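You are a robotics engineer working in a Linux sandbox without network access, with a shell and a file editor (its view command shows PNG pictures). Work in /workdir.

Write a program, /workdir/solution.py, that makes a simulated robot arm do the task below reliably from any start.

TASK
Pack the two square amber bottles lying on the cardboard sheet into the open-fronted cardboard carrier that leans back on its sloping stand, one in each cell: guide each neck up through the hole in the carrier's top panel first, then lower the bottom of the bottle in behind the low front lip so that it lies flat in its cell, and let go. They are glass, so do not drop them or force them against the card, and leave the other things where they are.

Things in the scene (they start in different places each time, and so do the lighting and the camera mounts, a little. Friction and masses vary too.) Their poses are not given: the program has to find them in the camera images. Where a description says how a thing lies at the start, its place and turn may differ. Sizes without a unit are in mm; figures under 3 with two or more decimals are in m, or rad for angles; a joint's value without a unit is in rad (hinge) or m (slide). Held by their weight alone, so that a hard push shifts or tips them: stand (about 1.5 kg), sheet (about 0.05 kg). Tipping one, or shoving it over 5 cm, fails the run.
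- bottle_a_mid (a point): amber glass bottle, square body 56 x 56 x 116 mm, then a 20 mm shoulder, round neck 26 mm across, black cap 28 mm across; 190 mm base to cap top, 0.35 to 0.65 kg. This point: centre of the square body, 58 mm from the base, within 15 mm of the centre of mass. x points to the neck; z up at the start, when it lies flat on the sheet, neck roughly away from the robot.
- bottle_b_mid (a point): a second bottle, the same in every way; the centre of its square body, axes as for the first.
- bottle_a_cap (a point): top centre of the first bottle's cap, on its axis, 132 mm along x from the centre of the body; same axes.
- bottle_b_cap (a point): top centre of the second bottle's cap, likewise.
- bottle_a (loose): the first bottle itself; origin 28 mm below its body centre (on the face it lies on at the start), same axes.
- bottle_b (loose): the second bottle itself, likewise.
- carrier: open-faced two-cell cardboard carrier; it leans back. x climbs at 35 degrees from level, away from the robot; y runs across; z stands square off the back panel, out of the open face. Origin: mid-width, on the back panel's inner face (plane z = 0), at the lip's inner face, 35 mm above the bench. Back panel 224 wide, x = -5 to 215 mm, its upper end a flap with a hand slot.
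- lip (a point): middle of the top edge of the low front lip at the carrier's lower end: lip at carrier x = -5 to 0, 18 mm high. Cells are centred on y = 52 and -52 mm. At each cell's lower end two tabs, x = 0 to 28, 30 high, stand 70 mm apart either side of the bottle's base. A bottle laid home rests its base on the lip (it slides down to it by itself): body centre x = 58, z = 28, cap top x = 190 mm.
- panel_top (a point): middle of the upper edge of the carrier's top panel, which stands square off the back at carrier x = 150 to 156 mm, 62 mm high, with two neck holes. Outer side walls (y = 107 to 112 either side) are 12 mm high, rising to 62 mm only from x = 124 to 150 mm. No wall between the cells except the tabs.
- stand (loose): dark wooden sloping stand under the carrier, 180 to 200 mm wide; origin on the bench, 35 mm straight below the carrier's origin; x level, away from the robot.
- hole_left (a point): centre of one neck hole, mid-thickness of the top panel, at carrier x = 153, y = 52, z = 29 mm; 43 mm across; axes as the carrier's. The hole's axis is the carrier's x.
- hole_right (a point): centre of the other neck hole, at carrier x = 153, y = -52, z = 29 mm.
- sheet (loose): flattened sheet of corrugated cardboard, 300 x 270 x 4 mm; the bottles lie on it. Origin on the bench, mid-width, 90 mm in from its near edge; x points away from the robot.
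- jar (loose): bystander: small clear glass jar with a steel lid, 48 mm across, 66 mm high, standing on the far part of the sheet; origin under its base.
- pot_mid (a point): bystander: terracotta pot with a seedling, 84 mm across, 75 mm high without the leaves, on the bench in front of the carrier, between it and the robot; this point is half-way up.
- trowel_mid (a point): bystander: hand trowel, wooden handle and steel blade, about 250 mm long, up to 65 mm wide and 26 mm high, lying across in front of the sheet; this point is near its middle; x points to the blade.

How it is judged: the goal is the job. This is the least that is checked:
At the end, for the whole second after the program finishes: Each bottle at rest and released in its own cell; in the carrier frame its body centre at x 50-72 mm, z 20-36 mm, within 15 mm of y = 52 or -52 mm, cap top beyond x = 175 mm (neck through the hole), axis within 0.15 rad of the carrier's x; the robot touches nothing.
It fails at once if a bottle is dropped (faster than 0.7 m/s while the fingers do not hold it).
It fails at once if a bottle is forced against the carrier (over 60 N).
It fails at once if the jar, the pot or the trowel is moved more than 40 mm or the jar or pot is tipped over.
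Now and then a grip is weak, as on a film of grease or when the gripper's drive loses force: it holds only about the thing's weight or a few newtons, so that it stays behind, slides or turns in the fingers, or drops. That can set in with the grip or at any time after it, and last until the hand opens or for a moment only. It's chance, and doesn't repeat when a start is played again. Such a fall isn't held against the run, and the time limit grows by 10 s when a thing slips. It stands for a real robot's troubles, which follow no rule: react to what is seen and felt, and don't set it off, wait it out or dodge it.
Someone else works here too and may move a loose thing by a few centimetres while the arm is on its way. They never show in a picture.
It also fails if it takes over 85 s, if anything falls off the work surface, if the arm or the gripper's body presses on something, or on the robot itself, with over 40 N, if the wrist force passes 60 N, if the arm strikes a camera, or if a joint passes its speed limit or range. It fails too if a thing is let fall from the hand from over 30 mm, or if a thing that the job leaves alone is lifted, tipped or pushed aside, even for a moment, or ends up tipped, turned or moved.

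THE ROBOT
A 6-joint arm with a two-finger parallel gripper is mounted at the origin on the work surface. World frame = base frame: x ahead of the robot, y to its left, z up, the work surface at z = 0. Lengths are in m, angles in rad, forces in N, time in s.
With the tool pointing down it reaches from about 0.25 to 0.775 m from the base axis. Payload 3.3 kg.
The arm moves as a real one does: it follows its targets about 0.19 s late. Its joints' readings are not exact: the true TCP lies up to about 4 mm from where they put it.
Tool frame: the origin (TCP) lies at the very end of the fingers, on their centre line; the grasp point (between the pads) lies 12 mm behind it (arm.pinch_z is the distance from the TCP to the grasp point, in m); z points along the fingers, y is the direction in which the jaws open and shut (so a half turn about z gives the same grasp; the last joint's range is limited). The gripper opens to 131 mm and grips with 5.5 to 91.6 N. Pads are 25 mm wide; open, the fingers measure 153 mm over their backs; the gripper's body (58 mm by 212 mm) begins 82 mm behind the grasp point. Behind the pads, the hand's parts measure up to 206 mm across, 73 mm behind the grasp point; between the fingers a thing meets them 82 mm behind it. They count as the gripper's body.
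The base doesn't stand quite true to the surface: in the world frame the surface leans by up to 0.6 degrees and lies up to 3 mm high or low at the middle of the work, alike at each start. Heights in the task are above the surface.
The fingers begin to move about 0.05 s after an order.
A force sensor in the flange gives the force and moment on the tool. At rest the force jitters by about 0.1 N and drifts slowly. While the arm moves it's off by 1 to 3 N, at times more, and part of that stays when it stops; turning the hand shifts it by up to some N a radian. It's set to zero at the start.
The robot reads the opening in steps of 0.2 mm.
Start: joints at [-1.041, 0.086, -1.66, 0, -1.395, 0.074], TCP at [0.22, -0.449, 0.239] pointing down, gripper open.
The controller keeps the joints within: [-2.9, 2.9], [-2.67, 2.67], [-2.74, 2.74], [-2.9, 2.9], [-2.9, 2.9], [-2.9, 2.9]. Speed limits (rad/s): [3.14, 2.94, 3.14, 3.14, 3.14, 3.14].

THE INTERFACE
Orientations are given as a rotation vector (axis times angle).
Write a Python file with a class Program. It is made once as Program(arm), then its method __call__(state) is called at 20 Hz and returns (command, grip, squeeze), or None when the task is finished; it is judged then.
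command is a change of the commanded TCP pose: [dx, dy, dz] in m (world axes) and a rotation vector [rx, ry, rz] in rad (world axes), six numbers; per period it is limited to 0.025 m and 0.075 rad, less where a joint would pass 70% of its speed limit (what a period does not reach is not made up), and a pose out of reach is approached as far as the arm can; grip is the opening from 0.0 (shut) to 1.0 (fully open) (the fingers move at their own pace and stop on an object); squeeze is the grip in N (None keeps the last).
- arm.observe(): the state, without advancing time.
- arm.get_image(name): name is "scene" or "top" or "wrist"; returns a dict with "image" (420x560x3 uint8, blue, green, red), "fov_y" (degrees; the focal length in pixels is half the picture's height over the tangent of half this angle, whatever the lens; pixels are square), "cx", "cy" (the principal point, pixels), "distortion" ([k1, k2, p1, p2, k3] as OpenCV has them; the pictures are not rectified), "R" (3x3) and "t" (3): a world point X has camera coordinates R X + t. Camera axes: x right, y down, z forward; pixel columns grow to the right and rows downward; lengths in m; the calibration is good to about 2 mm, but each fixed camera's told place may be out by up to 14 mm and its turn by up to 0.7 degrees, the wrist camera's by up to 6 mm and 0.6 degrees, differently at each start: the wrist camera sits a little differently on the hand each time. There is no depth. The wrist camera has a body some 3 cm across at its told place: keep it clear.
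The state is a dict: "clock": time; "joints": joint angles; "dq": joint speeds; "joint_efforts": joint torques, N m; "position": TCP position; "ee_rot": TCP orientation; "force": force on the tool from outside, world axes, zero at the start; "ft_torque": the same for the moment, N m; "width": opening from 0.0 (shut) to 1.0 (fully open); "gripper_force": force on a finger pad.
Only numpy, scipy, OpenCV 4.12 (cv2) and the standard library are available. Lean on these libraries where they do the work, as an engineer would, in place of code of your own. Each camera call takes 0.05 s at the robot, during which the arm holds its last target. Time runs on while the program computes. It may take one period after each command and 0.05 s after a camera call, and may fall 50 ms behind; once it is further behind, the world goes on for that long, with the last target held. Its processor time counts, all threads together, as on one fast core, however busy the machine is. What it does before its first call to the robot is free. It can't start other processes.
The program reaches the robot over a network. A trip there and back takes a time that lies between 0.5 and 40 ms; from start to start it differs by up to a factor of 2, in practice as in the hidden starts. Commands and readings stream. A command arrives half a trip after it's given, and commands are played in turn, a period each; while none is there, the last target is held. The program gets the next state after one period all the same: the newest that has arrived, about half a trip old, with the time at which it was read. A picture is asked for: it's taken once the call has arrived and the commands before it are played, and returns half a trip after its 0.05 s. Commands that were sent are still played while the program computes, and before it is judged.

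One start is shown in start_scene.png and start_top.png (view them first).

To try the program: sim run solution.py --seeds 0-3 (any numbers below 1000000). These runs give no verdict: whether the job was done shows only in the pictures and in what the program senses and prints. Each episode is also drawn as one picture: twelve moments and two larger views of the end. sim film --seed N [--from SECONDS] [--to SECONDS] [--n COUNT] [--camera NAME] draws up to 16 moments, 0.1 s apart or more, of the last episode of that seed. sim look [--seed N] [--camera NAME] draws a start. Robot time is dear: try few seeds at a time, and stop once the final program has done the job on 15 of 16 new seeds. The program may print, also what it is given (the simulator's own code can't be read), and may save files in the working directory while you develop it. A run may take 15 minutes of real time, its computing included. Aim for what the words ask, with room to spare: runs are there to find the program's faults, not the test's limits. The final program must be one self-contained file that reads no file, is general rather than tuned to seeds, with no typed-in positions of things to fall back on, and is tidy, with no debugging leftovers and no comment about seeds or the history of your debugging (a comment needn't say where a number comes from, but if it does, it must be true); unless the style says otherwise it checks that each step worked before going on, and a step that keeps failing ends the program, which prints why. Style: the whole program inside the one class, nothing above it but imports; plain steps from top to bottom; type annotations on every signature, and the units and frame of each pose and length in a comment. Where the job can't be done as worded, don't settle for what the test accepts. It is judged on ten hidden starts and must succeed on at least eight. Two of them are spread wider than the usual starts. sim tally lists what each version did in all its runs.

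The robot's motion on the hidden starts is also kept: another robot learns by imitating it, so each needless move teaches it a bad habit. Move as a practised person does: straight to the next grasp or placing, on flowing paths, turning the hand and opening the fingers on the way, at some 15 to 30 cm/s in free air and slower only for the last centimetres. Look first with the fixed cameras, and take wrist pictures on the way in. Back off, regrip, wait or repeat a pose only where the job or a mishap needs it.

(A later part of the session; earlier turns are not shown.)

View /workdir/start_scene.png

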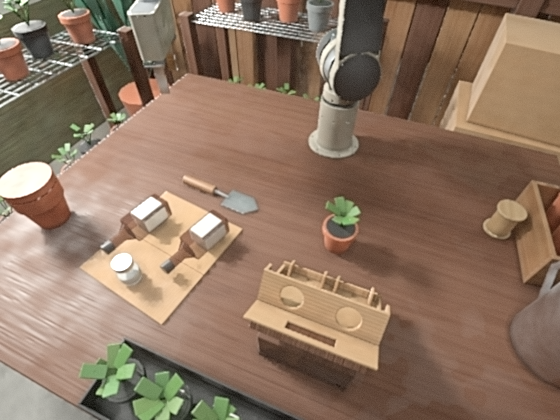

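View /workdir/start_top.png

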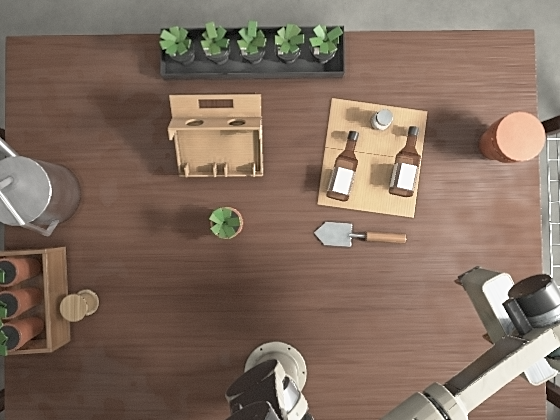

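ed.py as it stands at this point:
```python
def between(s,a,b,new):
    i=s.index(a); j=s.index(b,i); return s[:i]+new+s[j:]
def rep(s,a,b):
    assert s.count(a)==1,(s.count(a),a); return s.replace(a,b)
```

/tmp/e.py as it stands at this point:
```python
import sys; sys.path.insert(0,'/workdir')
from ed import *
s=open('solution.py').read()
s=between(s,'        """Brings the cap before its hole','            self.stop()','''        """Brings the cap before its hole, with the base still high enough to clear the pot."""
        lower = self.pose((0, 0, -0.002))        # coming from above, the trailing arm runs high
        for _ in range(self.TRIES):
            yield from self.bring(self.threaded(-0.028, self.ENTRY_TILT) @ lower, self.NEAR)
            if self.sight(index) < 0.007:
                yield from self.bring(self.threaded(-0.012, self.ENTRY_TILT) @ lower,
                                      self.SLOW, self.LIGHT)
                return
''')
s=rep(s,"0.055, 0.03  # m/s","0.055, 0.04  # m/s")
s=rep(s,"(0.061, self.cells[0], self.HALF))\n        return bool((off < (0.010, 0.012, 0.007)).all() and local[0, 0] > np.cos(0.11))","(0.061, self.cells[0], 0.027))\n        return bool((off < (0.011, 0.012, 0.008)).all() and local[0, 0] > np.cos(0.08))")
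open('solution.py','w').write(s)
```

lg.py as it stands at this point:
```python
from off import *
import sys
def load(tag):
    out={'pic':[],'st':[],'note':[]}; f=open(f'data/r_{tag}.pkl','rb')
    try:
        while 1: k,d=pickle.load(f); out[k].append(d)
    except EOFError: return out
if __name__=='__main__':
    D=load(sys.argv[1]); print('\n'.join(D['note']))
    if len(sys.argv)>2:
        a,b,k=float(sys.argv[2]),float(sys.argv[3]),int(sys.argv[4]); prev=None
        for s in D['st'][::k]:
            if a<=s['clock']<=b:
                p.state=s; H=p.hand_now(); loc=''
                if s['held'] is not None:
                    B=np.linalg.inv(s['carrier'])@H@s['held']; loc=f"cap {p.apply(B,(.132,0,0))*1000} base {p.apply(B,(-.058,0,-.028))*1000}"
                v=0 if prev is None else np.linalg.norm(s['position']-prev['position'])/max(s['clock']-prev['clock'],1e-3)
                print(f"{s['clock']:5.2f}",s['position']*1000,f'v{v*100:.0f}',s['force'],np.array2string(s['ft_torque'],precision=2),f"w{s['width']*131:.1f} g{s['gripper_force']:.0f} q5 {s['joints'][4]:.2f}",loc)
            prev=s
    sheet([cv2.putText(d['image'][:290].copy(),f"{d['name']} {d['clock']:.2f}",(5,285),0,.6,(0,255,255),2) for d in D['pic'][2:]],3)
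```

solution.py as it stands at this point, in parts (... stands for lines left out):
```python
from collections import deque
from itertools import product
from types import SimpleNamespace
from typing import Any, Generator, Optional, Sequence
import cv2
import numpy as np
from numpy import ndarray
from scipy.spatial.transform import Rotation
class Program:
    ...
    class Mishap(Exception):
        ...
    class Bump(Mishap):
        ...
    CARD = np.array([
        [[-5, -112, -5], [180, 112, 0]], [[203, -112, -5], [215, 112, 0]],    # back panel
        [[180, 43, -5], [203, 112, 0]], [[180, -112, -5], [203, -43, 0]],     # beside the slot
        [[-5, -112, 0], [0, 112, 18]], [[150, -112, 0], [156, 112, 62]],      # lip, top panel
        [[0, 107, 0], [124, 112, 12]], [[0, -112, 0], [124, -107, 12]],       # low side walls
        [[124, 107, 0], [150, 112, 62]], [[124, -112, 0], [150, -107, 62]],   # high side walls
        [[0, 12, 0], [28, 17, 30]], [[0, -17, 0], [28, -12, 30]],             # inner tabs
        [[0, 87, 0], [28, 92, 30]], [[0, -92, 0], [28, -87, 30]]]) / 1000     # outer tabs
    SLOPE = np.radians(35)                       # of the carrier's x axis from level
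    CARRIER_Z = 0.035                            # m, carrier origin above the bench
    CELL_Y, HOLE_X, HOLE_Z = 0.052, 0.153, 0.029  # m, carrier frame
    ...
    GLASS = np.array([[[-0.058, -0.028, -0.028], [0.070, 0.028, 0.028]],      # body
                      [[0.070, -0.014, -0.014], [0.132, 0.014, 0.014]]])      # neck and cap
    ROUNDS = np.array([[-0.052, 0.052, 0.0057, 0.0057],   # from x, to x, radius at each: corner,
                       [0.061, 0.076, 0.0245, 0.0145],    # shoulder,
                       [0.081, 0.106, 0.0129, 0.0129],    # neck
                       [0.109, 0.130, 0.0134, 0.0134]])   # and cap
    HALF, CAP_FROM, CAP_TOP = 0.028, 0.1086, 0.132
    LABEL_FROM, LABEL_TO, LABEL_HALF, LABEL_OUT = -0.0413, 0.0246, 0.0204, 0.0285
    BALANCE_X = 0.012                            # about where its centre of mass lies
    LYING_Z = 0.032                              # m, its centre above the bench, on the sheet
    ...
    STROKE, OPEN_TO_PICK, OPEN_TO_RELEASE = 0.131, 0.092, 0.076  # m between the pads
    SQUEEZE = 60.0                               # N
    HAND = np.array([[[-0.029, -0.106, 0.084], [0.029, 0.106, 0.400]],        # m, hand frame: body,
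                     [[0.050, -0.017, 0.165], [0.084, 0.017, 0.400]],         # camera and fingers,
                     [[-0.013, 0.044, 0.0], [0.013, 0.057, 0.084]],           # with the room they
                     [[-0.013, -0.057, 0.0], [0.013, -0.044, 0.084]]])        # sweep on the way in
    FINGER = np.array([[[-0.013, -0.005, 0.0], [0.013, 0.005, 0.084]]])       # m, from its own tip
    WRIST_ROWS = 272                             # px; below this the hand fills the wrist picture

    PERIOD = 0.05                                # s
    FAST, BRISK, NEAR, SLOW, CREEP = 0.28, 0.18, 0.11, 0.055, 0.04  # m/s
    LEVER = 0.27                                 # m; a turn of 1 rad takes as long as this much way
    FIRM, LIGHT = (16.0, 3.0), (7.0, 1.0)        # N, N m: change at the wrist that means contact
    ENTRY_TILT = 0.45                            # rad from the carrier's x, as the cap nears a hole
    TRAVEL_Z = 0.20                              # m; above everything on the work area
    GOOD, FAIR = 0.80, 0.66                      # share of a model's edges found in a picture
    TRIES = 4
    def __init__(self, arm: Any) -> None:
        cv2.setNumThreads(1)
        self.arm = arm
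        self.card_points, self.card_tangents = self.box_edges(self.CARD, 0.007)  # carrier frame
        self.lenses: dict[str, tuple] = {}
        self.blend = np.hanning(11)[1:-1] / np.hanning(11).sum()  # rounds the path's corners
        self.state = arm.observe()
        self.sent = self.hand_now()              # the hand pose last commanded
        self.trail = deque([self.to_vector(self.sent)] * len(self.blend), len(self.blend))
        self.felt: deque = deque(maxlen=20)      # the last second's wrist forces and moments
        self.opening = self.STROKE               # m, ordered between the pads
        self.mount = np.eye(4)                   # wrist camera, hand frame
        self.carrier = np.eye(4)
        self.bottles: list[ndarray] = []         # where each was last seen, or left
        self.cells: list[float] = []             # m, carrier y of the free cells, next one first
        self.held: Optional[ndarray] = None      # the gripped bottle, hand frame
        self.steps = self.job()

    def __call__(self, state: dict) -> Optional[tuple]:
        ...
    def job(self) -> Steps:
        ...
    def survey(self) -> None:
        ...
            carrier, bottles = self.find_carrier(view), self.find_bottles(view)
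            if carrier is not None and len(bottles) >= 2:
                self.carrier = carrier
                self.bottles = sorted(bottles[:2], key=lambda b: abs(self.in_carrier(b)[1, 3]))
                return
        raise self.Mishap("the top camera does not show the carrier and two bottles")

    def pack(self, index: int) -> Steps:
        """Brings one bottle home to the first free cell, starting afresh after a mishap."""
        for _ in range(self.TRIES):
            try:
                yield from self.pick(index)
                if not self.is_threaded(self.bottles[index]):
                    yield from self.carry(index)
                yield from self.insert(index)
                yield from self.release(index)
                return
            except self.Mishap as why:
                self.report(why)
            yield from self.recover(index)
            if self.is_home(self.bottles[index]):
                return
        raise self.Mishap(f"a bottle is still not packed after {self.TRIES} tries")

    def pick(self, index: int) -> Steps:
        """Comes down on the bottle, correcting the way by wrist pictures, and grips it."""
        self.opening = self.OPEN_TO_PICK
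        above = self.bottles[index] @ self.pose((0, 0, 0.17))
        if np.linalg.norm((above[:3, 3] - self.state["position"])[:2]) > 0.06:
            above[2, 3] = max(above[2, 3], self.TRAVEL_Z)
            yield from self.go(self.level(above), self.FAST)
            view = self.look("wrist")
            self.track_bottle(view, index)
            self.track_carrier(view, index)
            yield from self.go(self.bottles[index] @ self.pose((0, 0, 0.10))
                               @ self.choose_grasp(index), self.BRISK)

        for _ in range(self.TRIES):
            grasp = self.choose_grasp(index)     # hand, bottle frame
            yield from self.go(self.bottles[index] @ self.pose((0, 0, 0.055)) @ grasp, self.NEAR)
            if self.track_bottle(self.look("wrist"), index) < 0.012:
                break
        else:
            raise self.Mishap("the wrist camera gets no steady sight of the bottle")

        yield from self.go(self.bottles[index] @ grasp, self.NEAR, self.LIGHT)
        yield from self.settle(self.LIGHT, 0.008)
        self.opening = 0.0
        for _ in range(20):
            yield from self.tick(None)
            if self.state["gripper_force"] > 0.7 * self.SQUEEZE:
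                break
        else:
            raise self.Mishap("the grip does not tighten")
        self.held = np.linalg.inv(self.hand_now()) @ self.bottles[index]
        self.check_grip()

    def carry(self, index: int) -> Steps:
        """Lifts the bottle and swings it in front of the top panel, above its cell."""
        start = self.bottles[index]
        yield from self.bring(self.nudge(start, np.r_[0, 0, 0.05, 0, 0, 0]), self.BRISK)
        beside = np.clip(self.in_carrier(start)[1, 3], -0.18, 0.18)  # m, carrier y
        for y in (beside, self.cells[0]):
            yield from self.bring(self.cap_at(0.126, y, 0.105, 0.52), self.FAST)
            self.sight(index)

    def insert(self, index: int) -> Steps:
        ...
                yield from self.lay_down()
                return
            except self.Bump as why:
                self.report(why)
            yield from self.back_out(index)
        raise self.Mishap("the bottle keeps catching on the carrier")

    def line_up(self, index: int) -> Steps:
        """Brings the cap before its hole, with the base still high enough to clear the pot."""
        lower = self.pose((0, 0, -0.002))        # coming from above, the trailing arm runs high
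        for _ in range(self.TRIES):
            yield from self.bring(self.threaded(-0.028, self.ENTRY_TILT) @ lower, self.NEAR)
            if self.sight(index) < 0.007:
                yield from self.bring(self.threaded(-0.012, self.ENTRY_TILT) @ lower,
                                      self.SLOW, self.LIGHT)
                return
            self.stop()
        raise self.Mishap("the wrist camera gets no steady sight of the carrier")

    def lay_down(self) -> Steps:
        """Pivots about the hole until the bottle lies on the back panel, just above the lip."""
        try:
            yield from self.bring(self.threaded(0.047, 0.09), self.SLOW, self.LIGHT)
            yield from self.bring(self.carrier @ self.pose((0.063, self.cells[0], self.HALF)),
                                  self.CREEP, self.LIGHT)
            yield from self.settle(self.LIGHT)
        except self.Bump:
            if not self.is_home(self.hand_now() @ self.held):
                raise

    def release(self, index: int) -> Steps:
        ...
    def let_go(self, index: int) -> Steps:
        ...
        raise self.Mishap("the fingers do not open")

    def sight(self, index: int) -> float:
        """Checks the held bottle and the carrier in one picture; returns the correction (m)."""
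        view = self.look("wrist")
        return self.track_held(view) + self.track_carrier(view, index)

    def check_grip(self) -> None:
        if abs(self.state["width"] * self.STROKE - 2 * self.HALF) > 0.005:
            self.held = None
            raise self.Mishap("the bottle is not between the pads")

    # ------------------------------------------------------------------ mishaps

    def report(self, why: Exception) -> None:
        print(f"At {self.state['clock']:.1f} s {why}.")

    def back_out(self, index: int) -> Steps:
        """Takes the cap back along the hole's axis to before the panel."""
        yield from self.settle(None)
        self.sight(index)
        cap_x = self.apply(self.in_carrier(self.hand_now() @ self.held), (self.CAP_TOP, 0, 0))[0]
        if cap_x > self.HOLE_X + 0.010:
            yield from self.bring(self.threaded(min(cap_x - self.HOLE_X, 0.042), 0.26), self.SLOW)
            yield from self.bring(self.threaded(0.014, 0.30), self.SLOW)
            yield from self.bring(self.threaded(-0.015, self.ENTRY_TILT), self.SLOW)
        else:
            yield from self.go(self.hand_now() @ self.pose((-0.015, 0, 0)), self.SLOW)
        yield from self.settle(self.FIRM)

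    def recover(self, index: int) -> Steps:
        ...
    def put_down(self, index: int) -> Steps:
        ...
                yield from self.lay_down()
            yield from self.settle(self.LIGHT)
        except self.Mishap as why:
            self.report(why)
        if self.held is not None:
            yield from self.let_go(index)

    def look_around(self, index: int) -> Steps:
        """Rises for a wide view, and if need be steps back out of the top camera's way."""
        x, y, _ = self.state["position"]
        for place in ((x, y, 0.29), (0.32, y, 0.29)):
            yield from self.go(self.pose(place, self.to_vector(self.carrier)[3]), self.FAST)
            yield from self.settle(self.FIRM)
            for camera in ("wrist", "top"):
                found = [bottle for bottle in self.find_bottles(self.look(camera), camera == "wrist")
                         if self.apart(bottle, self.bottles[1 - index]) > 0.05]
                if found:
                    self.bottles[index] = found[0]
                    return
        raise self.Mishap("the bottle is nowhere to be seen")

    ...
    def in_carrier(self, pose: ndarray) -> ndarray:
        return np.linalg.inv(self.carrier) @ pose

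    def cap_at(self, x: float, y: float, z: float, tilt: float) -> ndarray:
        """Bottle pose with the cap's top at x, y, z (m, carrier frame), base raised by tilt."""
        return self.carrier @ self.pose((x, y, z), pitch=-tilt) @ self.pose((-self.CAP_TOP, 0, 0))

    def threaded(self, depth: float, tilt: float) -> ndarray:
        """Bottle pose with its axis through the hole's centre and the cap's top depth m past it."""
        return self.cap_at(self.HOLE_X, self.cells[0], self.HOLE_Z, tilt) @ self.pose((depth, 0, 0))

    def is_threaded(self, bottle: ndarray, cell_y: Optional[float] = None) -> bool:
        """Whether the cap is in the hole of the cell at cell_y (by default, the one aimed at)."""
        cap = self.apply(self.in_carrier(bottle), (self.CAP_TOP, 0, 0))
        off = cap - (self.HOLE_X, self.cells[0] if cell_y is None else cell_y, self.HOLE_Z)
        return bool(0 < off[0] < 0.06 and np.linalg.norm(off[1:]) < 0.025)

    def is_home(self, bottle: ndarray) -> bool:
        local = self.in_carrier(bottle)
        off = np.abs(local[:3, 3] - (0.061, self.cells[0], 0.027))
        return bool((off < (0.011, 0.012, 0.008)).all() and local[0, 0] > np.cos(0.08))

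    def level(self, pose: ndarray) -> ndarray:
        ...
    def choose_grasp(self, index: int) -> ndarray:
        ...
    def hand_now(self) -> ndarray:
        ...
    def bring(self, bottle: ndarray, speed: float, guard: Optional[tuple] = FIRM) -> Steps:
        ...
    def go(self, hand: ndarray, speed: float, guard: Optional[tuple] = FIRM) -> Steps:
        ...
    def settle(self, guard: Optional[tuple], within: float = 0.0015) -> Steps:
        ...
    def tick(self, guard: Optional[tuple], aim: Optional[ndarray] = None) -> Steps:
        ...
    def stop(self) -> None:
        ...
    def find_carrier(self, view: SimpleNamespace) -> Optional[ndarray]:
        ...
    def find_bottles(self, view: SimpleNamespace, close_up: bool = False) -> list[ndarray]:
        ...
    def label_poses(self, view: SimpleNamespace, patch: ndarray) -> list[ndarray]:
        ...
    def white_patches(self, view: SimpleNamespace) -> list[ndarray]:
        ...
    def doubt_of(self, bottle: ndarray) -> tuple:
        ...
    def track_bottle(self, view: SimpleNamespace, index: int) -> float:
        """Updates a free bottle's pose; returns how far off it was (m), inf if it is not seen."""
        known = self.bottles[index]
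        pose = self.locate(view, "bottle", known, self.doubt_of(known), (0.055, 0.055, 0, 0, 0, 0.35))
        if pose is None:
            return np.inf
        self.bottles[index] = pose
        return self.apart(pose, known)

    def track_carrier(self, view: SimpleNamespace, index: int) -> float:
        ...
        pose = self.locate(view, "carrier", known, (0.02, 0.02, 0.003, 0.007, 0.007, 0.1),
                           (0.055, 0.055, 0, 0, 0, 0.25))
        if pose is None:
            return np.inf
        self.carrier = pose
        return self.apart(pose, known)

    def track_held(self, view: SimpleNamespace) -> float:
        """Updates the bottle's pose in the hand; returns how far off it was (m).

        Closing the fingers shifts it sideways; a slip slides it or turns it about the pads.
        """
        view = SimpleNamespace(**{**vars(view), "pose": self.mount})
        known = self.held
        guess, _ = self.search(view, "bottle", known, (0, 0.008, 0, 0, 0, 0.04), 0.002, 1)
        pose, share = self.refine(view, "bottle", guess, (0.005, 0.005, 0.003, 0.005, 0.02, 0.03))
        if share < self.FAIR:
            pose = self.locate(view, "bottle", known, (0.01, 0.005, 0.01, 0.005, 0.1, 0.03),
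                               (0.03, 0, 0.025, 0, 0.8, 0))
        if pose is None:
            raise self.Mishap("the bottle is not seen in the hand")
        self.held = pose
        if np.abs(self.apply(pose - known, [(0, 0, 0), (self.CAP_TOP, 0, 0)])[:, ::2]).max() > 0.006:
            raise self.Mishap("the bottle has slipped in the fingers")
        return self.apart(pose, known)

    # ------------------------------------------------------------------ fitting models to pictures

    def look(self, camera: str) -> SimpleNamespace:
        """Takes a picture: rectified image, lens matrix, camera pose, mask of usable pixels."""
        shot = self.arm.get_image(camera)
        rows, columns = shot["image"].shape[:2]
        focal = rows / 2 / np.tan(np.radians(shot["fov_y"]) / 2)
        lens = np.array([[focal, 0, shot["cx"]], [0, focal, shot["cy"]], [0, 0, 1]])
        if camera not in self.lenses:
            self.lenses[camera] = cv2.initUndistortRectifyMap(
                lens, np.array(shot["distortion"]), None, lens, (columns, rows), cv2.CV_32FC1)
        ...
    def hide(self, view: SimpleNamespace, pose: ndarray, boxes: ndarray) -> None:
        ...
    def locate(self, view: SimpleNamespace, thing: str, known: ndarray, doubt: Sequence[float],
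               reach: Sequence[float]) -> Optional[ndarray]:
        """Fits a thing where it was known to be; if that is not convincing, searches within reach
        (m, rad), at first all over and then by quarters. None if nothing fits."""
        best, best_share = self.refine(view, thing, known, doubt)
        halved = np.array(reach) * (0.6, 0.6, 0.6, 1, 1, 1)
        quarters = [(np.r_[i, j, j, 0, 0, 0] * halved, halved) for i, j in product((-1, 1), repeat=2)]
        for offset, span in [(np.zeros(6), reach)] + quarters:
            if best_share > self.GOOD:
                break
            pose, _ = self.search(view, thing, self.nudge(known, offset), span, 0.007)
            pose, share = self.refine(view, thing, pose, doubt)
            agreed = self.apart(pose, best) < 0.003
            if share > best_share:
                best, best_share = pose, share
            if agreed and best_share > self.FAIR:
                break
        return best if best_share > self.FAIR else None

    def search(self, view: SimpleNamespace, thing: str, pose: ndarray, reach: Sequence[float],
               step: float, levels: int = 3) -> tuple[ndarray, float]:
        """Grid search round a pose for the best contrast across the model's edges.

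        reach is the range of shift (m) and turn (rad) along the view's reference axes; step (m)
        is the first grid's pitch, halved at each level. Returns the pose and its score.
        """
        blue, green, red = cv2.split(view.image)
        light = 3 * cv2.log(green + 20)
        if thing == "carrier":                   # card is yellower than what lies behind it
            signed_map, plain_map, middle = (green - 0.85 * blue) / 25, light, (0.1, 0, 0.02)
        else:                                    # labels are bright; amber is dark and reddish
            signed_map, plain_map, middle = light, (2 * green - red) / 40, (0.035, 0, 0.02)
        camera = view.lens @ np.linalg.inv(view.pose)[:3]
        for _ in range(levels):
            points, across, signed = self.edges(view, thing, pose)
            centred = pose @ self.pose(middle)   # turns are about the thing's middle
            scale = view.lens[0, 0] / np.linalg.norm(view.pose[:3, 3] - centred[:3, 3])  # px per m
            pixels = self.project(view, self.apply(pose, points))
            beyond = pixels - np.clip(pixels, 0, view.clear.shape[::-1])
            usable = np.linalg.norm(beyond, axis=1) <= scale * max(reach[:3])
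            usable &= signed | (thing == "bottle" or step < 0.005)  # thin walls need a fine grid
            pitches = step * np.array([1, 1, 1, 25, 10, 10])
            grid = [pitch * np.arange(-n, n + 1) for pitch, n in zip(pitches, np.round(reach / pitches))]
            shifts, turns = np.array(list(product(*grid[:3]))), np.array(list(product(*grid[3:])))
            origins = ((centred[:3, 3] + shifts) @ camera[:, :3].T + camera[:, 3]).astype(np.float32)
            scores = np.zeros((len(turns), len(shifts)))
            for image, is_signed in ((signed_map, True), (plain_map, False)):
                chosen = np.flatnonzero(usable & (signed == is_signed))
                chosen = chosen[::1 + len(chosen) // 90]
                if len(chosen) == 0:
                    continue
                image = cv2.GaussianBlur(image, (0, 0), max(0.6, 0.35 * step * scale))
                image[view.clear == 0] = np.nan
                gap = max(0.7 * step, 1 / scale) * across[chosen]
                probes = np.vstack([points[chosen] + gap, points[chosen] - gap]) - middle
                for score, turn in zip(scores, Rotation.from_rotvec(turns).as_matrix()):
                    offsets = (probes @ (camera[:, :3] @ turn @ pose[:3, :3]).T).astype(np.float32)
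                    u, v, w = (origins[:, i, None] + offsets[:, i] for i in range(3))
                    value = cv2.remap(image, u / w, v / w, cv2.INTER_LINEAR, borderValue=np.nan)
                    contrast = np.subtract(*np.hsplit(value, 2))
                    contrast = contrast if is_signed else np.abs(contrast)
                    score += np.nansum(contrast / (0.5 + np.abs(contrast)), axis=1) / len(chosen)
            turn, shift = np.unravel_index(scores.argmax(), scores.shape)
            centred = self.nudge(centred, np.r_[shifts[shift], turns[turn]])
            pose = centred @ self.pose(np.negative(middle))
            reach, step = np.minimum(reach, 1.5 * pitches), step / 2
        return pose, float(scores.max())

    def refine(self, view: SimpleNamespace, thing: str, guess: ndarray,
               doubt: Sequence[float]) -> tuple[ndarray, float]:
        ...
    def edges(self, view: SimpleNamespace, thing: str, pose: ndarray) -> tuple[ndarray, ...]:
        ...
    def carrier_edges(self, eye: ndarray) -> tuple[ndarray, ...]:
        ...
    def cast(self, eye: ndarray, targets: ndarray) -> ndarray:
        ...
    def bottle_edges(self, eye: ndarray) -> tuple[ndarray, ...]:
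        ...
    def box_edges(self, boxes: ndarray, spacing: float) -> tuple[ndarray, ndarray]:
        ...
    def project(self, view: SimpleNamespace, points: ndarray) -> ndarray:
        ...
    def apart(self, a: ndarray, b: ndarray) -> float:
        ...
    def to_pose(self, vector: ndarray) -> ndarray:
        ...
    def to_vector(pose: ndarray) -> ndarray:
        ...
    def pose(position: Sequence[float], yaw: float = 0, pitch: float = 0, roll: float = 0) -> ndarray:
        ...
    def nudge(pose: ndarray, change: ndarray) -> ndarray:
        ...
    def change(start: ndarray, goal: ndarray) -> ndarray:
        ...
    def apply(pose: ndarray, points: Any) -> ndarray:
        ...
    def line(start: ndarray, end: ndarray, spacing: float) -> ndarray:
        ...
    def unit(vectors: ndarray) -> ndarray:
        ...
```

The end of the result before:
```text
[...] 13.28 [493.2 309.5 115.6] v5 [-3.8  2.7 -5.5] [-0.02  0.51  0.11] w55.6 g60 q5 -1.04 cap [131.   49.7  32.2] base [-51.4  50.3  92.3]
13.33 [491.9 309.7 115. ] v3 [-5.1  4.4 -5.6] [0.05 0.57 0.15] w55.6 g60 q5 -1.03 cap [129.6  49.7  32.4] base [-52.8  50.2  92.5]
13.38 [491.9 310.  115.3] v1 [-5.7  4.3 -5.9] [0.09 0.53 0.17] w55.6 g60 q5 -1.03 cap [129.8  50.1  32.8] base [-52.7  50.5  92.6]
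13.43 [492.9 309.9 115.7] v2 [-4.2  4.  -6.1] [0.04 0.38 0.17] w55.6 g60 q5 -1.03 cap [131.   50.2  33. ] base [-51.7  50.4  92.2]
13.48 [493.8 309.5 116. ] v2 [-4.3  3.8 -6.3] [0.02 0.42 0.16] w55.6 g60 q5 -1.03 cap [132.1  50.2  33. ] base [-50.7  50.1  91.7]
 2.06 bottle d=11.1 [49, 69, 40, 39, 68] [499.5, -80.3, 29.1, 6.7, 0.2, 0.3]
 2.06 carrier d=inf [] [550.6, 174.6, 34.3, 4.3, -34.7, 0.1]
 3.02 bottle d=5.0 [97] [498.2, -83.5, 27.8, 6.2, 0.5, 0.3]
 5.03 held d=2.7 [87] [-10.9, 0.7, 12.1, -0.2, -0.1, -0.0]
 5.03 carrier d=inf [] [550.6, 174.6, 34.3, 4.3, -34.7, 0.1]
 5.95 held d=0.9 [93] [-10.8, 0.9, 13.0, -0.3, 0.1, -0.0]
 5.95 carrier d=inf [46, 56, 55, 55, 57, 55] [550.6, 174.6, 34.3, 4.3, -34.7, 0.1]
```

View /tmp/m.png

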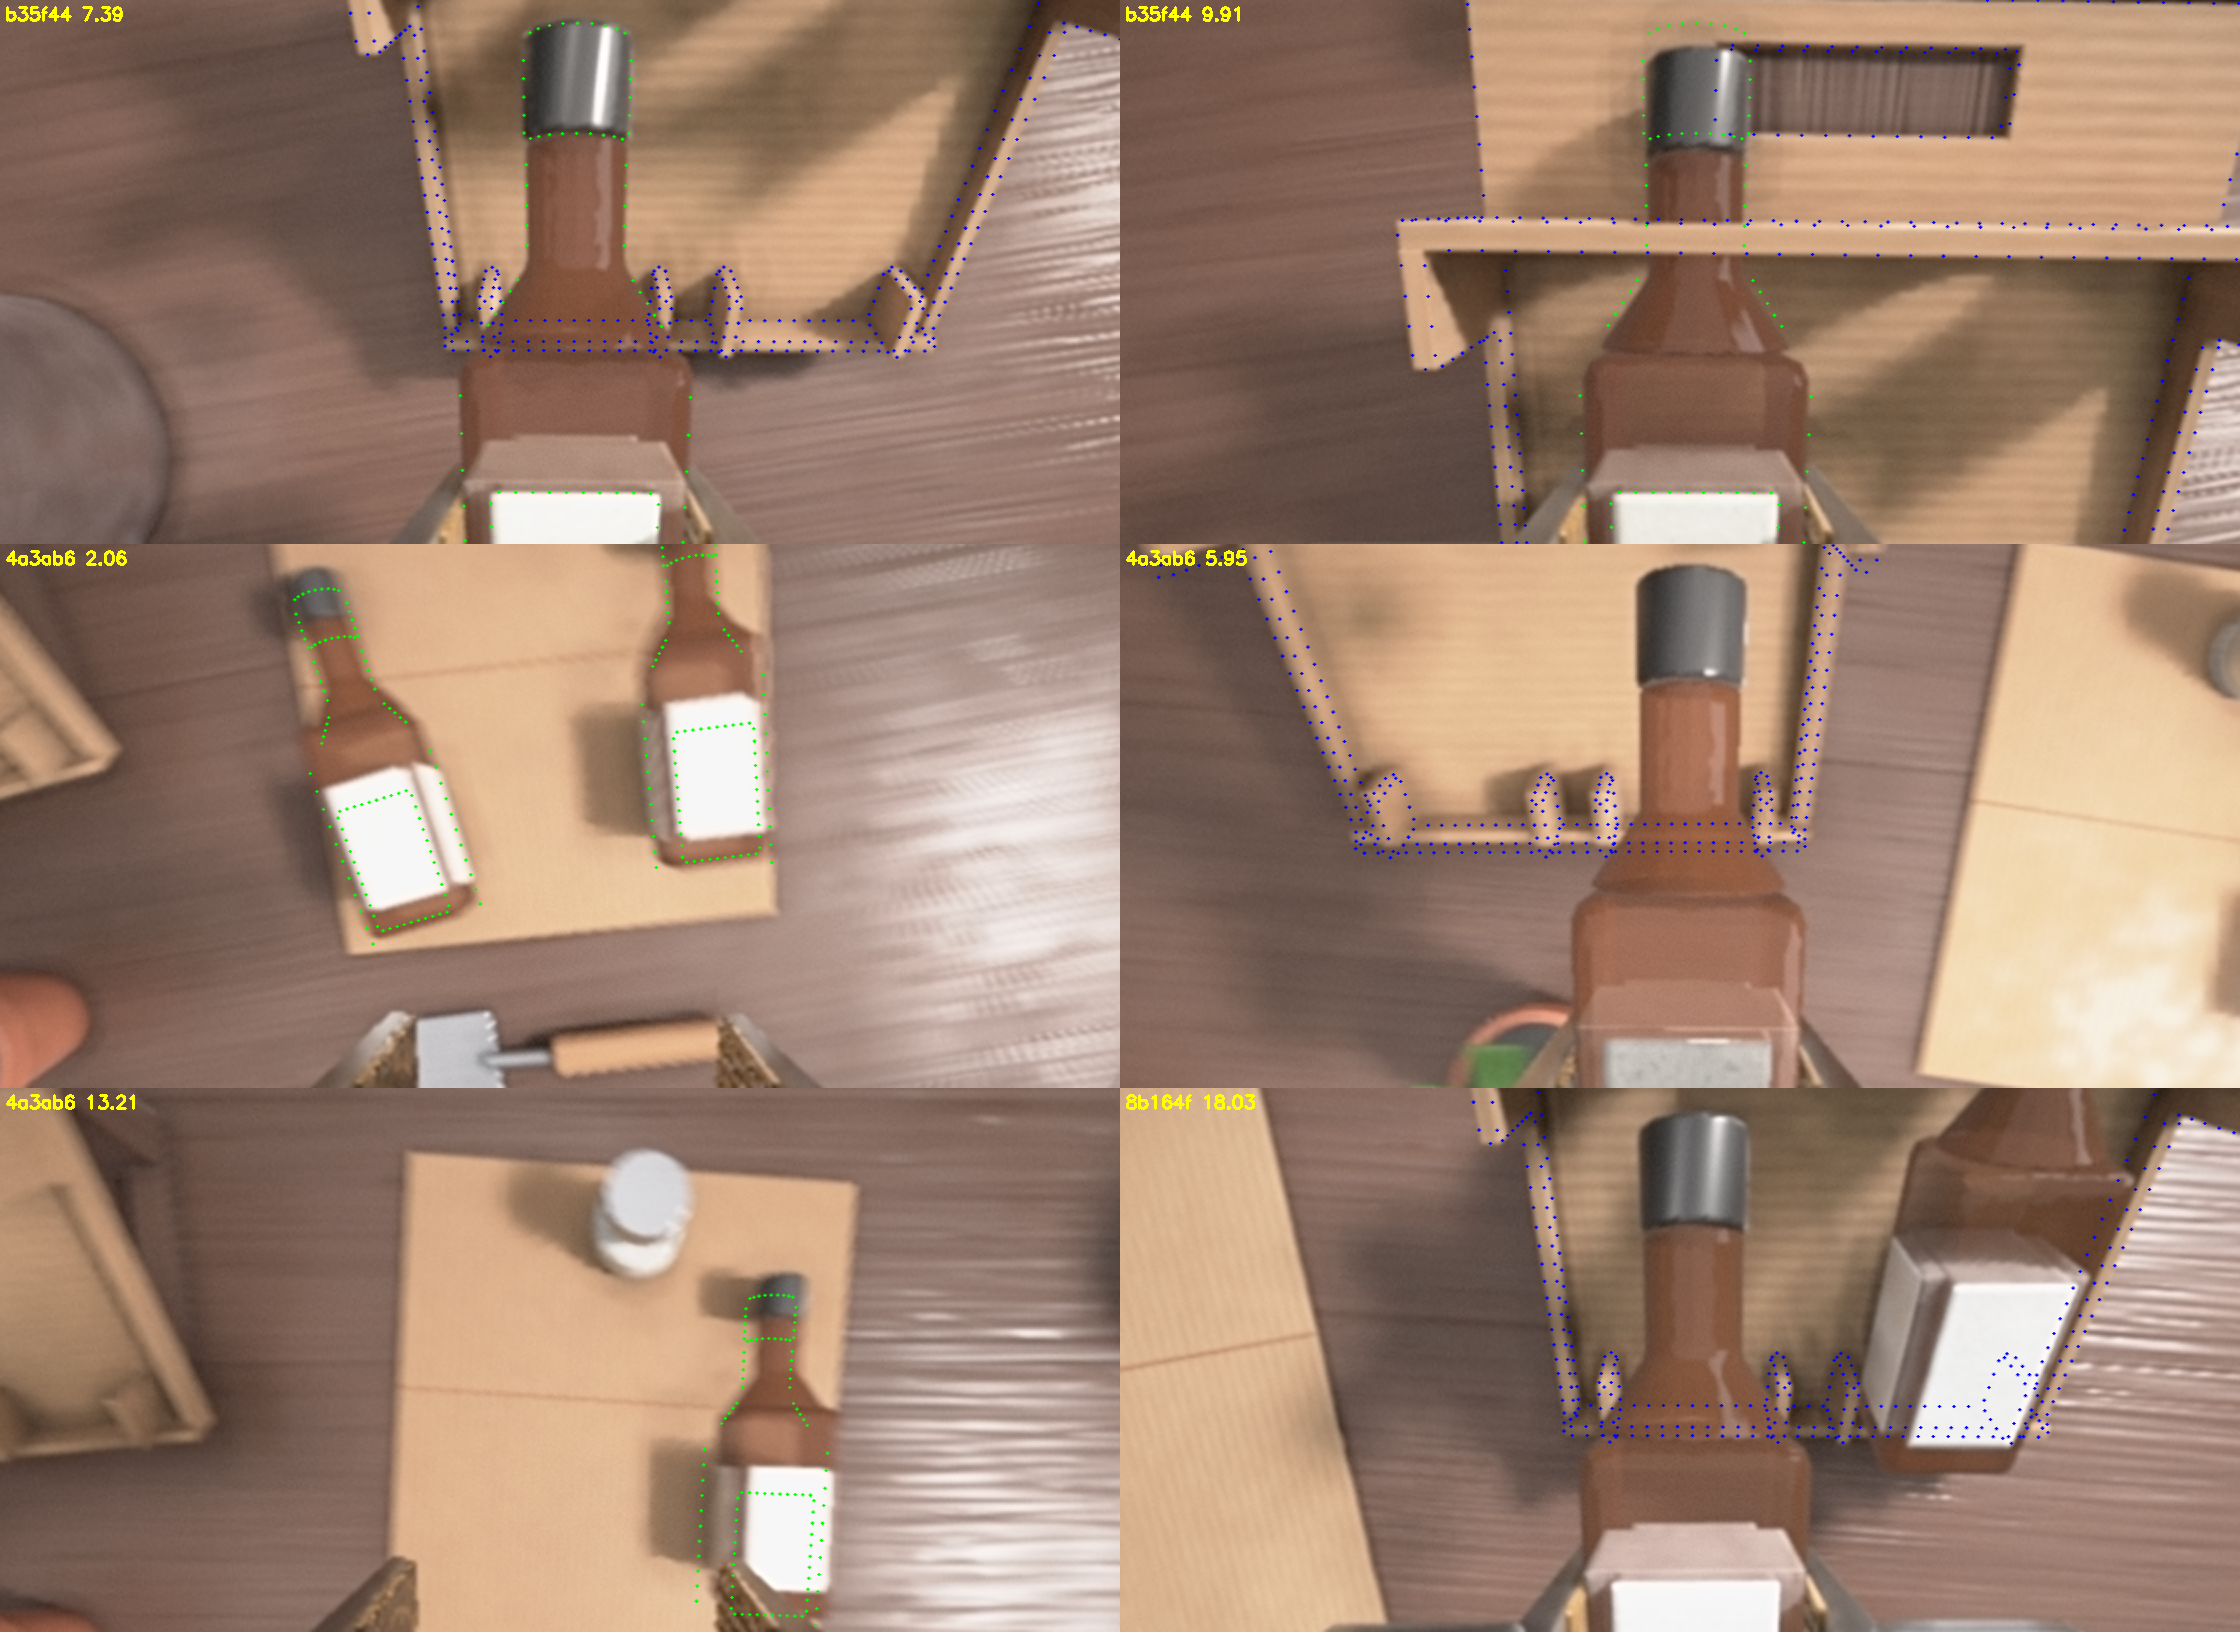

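```bash
cd /workdir; cat > /tmp/e.py <<'E'
import sys; sys.path.insert(0,'/workdir')
from ed import *
s=open('solution.py').read()
s=between(s,'    def pack(','        yield from self.go(self.bottles[index] @ grasp, self.NEAR','''    def pack(self, index: int) -> Steps:
        """Brings one bottle home to the first free cell, starting afresh after a mishap."""
        for attempt in range(self.TRIES):
            try:
                yield from self.pick(index)
                if not self.is_threaded(self.bottles[index]):
                    yield from self.carry(index, hemmed_in=attempt > 0 and not self.is_beside(index))
                yield from self.insert(index)
                yield from self.release(index)
                return
            except self.Mishap as why:
                self.report(why)
            yield from self.recover(index)
            if self.is_home(self.bottles[index]):
                return
        raise self.Mishap(f"a bottle is still not packed after {self.TRIES} tries")

    def pick(self, index: int) -> Steps:
        """Comes down on the bottle, correcting the way by wrist pictures, and grips it."""
        self.opening = self.OPEN_TO_PICK
        if np.linalg.norm(self.bottles[index][:3, 3] - self.state["position"]) > 0.12:
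            above = self.level(self.bottles[index] @ self.pose((self.BALANCE_X, 0, 0.17)))
            yield from self.go(above, self.FAST)
            yield from self.go(self.bottles[index] @ self.pose((self.BALANCE_X, 0, 0.11)), self.BRISK)
            view = self.look("wrist")
            self.track_bottle(view, index)
            self.track_carrier(view, index)

        for _ in range(self.TRIES):
            grasp = self.choose_grasp(index)     # hand, bottle frame
            yield from self.go(self.bottles[index] @ self.pose((0, 0, 0.055)) @ grasp, self.STEADY)
            if self.track_bottle(self.look("wrist"), index) < 0.012:
                break
        else:
            raise self.Mishap("the wrist camera gets no steady sight of the bottle")

''')
s=between(s,'    def carry(','    def line_up(','''    def carry(self, index: int, hemmed_in: bool) -> Steps:
        """Lifts the bottle and swings it in front of the top panel, above its cell."""
        start = self.bottles[index]
        lift = max(0.05, self.TRAVEL_Z - start[2, 3]) if hemmed_in else 0.05
        yield from self.bring(start @ self.pose((0, 0, lift)), self.BRISK)
        beside = np.clip(self.in_carrier(start)[1, 3], -0.18, 0.18)  # m, carrier y
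        yield from self.bring(self.over_carrier(beside), self.FAST)
        view = self.look("wrist")
        if self.track_held(view) > 0.006:
            raise self.Mishap("the bottle slipped as it was lifted")
        self.track_carrier(view, index)
        yield from self.bring(self.over_carrier(self.cells[0]), self.FAST)
        self.sight(index)

    def insert(self, index: int) -> Steps:
        """Threads the neck and lays the bottle down; after a knock, eases off and aims again."""
        for _ in range(self.TRIES):
            try:
                if not self.is_threaded(self.hand_now() @ self.held):
                    yield from self.line_up(index)
                    yield from self.bring(self.threaded(0.014, 0.30), self.SLOW, self.LIGHT)
                yield from self.lay_down()
                return
            except self.Bump as why:
                self.report(why)
            yield from self.ease_off(index)
        raise self.Mishap("the bottle keeps catching on the carrier")

''')
s=between(s,'        """Pivots about the hole until','            yield from self.bring(self.carrier @ self.pose((0.063','''        """Slides the neck on until the base is past the lip, then pivots it down about the hole."""
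        yield from self.bring(self.threaded(0.047, 0.23), self.NEAR, self.LIGHT)
        try:
            yield from self.bring(self.threaded(0.047, 0.09), self.SLOW, self.LIGHT)
''')
s=between(s,'    def check_grip(','    # ------------------------------------------------------------------ mishaps','''    def check_grip(self) -> None:
        if abs(self.state["width"] * self.STROKE - 2 * self.HALF) > 0.005:
            self.held = None
            raise self.Mishap("the bottle is not between the pads")
        self.limp = self.limp + 1 if self.state["gripper_force"] < 0.4 * self.SQUEEZE else 0
        if self.limp == 3 and abs(self.in_carrier(self.hand_now())[1, 3]) > 0.15:
            raise self.Mishap("the grip has lost its force")  # over the carrier, going on is quicker

''')
s=between(s,'    def back_out(','    def look_around(','''    def ease_off(self, index: int) -> Steps:
        """Takes a fresh look after a knock, and draws the bottle a little way back and up."""
        yield from self.settle(None)
        self.sight(index)
        bottle = self.hand_now() @ self.held
        if self.is_threaded(bottle):
            depth = self.apply(self.in_carrier(bottle), (self.CAP_TOP, 0, 0))[0] - self.HOLE_X
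            yield from self.bring(self.threaded(min(depth, 0.045), 0.30), self.SLOW, None)
        else:
            yield from self.bring(bottle @ self.pose((-0.012, 0, 0.004)), self.SLOW, None)
        yield from self.settle(None)

    def recover(self, index: int) -> Steps:
        """Frees the hand and finds out where the bottle now lies."""
        self.stop()
        if self.held is not None:
            yield from self.put_down(index)
        self.opening = self.OPEN_TO_PICK
        for _ in range(20):
            yield from self.tick(None)
            if self.state["width"] * self.STROKE > 2 * self.HALF + 0.008:
                break
        hand = self.hand_now()
        if np.linalg.norm(hand[:3, 3] - self.bottles[index][:3, 3]) < 0.06:
            yield from self.go(hand @ self.pose((0, 0, 0.06)), self.NEAR, None)
        yield from self.settle(None)
        view = self.look("wrist")
        if np.isfinite(self.track_bottle(view, index)):
            self.track_carrier(view, index)
        else:
            yield from self.look_around(index)
        self.cells.sort(key=lambda y: not self.is_threaded(self.bottles[index], y))

    def put_down(self, index: int) -> Steps:
        """Lays a badly held bottle down again: in its cell if threaded, else where it came from."""
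        place = self.bottles[index]
        try:
            if self.is_threaded(self.hand_now() @ self.held):
                yield from self.lay_down()
            else:
                y = self.in_carrier(self.hand_now())[1, 3]
                if abs(y) < 0.15:
                    yield from self.bring(self.over_carrier(y), self.BRISK)
                    beside = np.clip(self.in_carrier(place)[1, 3], -0.18, 0.18)
                    yield from self.bring(self.over_carrier(beside), self.FAST)
                height = np.clip(self.state["position"][2] - place[2, 3], 0, 0.06)
                yield from self.bring(place @ self.pose((0, 0, height)), self.BRISK)
                yield from self.bring(place, self.SLOW, self.LIGHT)
                yield from self.settle(self.LIGHT)
        except self.Mishap as why:
            self.report(why)
        if self.held is not None:
            yield from self.let_go(index)

''')
s=rep(s,'''    def threaded(''','''    def over_carrier(self, y: float) -> ndarray:
        """Bottle pose at carrier y (m), nearly level, from which it clears the walls and the pot."""
        return self.cap_at(0.126, y, 0.105, 0.52)

    def threaded(''')
s=rep(s,'''    def is_home(''','''    def is_beside(self, index: int) -> bool:
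        """Whether a bottle lies flat off to one side of the carrier, pointing much the same way."""
        local = np.linalg.inv(self.level(self.carrier)) @ self.bottles[index]
        return bool(abs(local[1, 3]) > 0.17 and local[0, 3] > -0.07 and local[0, 0] > 0.85)

    def is_home(''')
s=rep(s,"FAST, BRISK, NEAR, SLOW, CREEP = 0.28, 0.18, 0.11, 0.055, 0.04  # m/s","FAST, BRISK, STEADY, NEAR, SLOW, CREEP = 0.28, 0.18, 0.13, 0.11, 0.055, 0.04  # m/s")
s=rep(s,"        self.steps = self.job()","        self.limp = 0                            # periods for which the grip has been too light\n        self.steps = self.job()")
s=between(s,'    def track_held(','    # ------------------------------------------------------------------ fitting','''    def track_held(self, view: SimpleNamespace) -> float:
        """Updates the bottle's pose in the hand; returns how far it has slipped (m).

        Closing the fingers shifts it sideways; a slip slides it or turns it about the pads.
        """
        view = SimpleNamespace(**{**vars(view), "pose": self.mount})
        known, ends = self.held, [(0, 0, 0), (self.CAP_TOP, 0, 0)]
        guess, _ = self.search(view, "bottle", known, (0, 0.008, 0, 0, 0, 0.04), 0.002, 1)
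        best, best_share = self.refine(view, "bottle", guess, (0.005, 0.005, 0.003, 0.005, 0.02, 0.03))
        for reach, step in (((0.008, 0, 0.010, 0, 0.16, 0), 0.002), ((0.03, 0, 0.025, 0, 0.8, 0), 0.004)):
            if best_share > self.GOOD:
                break
            pose, _ = self.search(view, "bottle", best, reach, step, 2)
            for _ in range(3):
                pose, share = self.refine(view, "bottle", pose, (0.01, 0.005, 0.01, 0.005, 0.1, 0.03))
            if share > best_share:
                best, best_share = pose, share
        if best_share < self.FAIR:
            raise self.Mishap("the bottle is not seen in the hand")
        self.held = best
        if best[2, 3] < -0.008 or abs(self.to_vector(best)[4]) > 0.25:
            raise self.Mishap("the bottle has slipped far in the fingers")
        return float(np.abs(self.apply(best - known, ends)[:, ::2]).max())

''')
s=rep(s,'''        known = self.bottles[index]
        pose = self.locate''','''        known = self.bottles[index]
        self.hide(view, self.bottles[1 - index], self.GLASS)
        pose = self.locate''')
s=between(s,'        best, best_share = self.refine(view, thing, known, doubt)','    def search(','''        best, best_share = self.refine(view, thing, known, doubt)
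        areas, enough = [(np.zeros(6), reach)], self.FAIR
        if np.linalg.norm(self.trail[1][:3] - self.trail[0][:3]) > 0.2 * self.PERIOD:
            enough -= 0.12                       # blurred at this speed; a slower picture follows
        else:
            part = np.array(reach) * (0.6, 0.6, 0, 1, 1, 1)
            areas += [(np.r_[i, j, 0, 0, 0, 0] * part, part) for i, j in product((-1, 1), repeat=2)]
        for offset, span in areas:
            if best_share > self.GOOD:
                break
            pose, _ = self.search(view, thing, self.nudge(known, offset), span, 0.007)
            pose, share = self.refine(view, thing, pose, doubt)
            agreed = self.apart(pose, best) < 0.003
            if share > best_share:
                best, best_share = pose, share
            if agreed and best_share > enough:
                break
        return best if best_share > enough else None

''')
open('solution.py','w').write(s)
E
python3 /tmp/e.py; cat > t9.py <<'E'
from lg import *
R=load('b35f44'); H=None
for d in R['pic']:
    if d['held'] is None or d['clock']>14: continue
    p.state=min(R['st'],key=lambda s:abs(s['clock']-d['clock'])); w=view(d)
    p.held=d['held'] if d['clock']<9 or H is None else H; H=p.held if d['clock']>9 else None; t=time.process_time(); r=p.track_held(w); t=time.process_time()-t
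    print(d['clock'],r*1000,show(p.held),p.refine(SimpleNamespace(**{**vars(w),'pose':p.mount}),'bottle',p.held,[1e-5]*6)[1],t)
rng=np.random.default_rng(0); E=[]
for tag in ['6f97b8','e59c59','8b164f','725520','4a3ab6','ddfe89']:
    R=load(tag)
    for d,nx in zip(R['pic'],R['pic'][1:]):
        if d['held'] is None or nx['held'] is None: continue
        p.state=min(R['st'],key=lambda s:abs(s['clock']-d['clock'])); w=view(d)
        for amp in (.3,1):
            p.held=p.nudge(nx['held'],rng.uniform(-1,1,6)*[.012,0,.015,0,.25,0]*amp)
            try: p.track_held(w); E.append(np.linalg.norm(p.apply(p.held-nx['held'],(.132,0,0)))*1000)
            except Exception as e: E.append(99)
print(np.sort(E[::2]),np.sort(E[1::2]))
E
python3 t9.py
```

```text
5.7583 1.5147391862772481 [-10.8  -0.9  10.9  -0.2  -0.1  -0. ] 0.9018218623481782 0.017006451000000034
6.675 0.3944173429946962 [-10.7  -0.8  11.4  -0.3   0.1  -0. ] 0.9412955465587045 0.010831671000000043
7.3917 0.5953775168795403 [-10.7  -0.9  12.   -0.2   0.5  -0. ] 0.9412955465587045 0.013598107000000026
9.9083 7.365591006169708 [-13.4  -0.9   8.   -0.2   1.9  -0. ] 0.915991902834008 0.05346022299999997
12.8667 8.922225619266479 [-13.4  -1.1   9.9  -0.2   3.5   0. ] 0.8704453441295547 0.04686242499999993
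[0.1 0.1 0.1 0.1 0.2 0.2 0.3 0.4 0.5 0.5 0.5 0.6 0.6 0.7 0.7 1.  1.2 1.8 1.9 1.9 2.  2.6 3.8 4.1 4.2] [ 0.1  0.1  0.2  0.2  0.2  0.4  0.4  0.4  0.4  0.5  0.6  0.6  0.6  0.6  0.8  0.8  0.9  1.6  2.   2.9  4.7  7.4 99.  99.  99. ]
```

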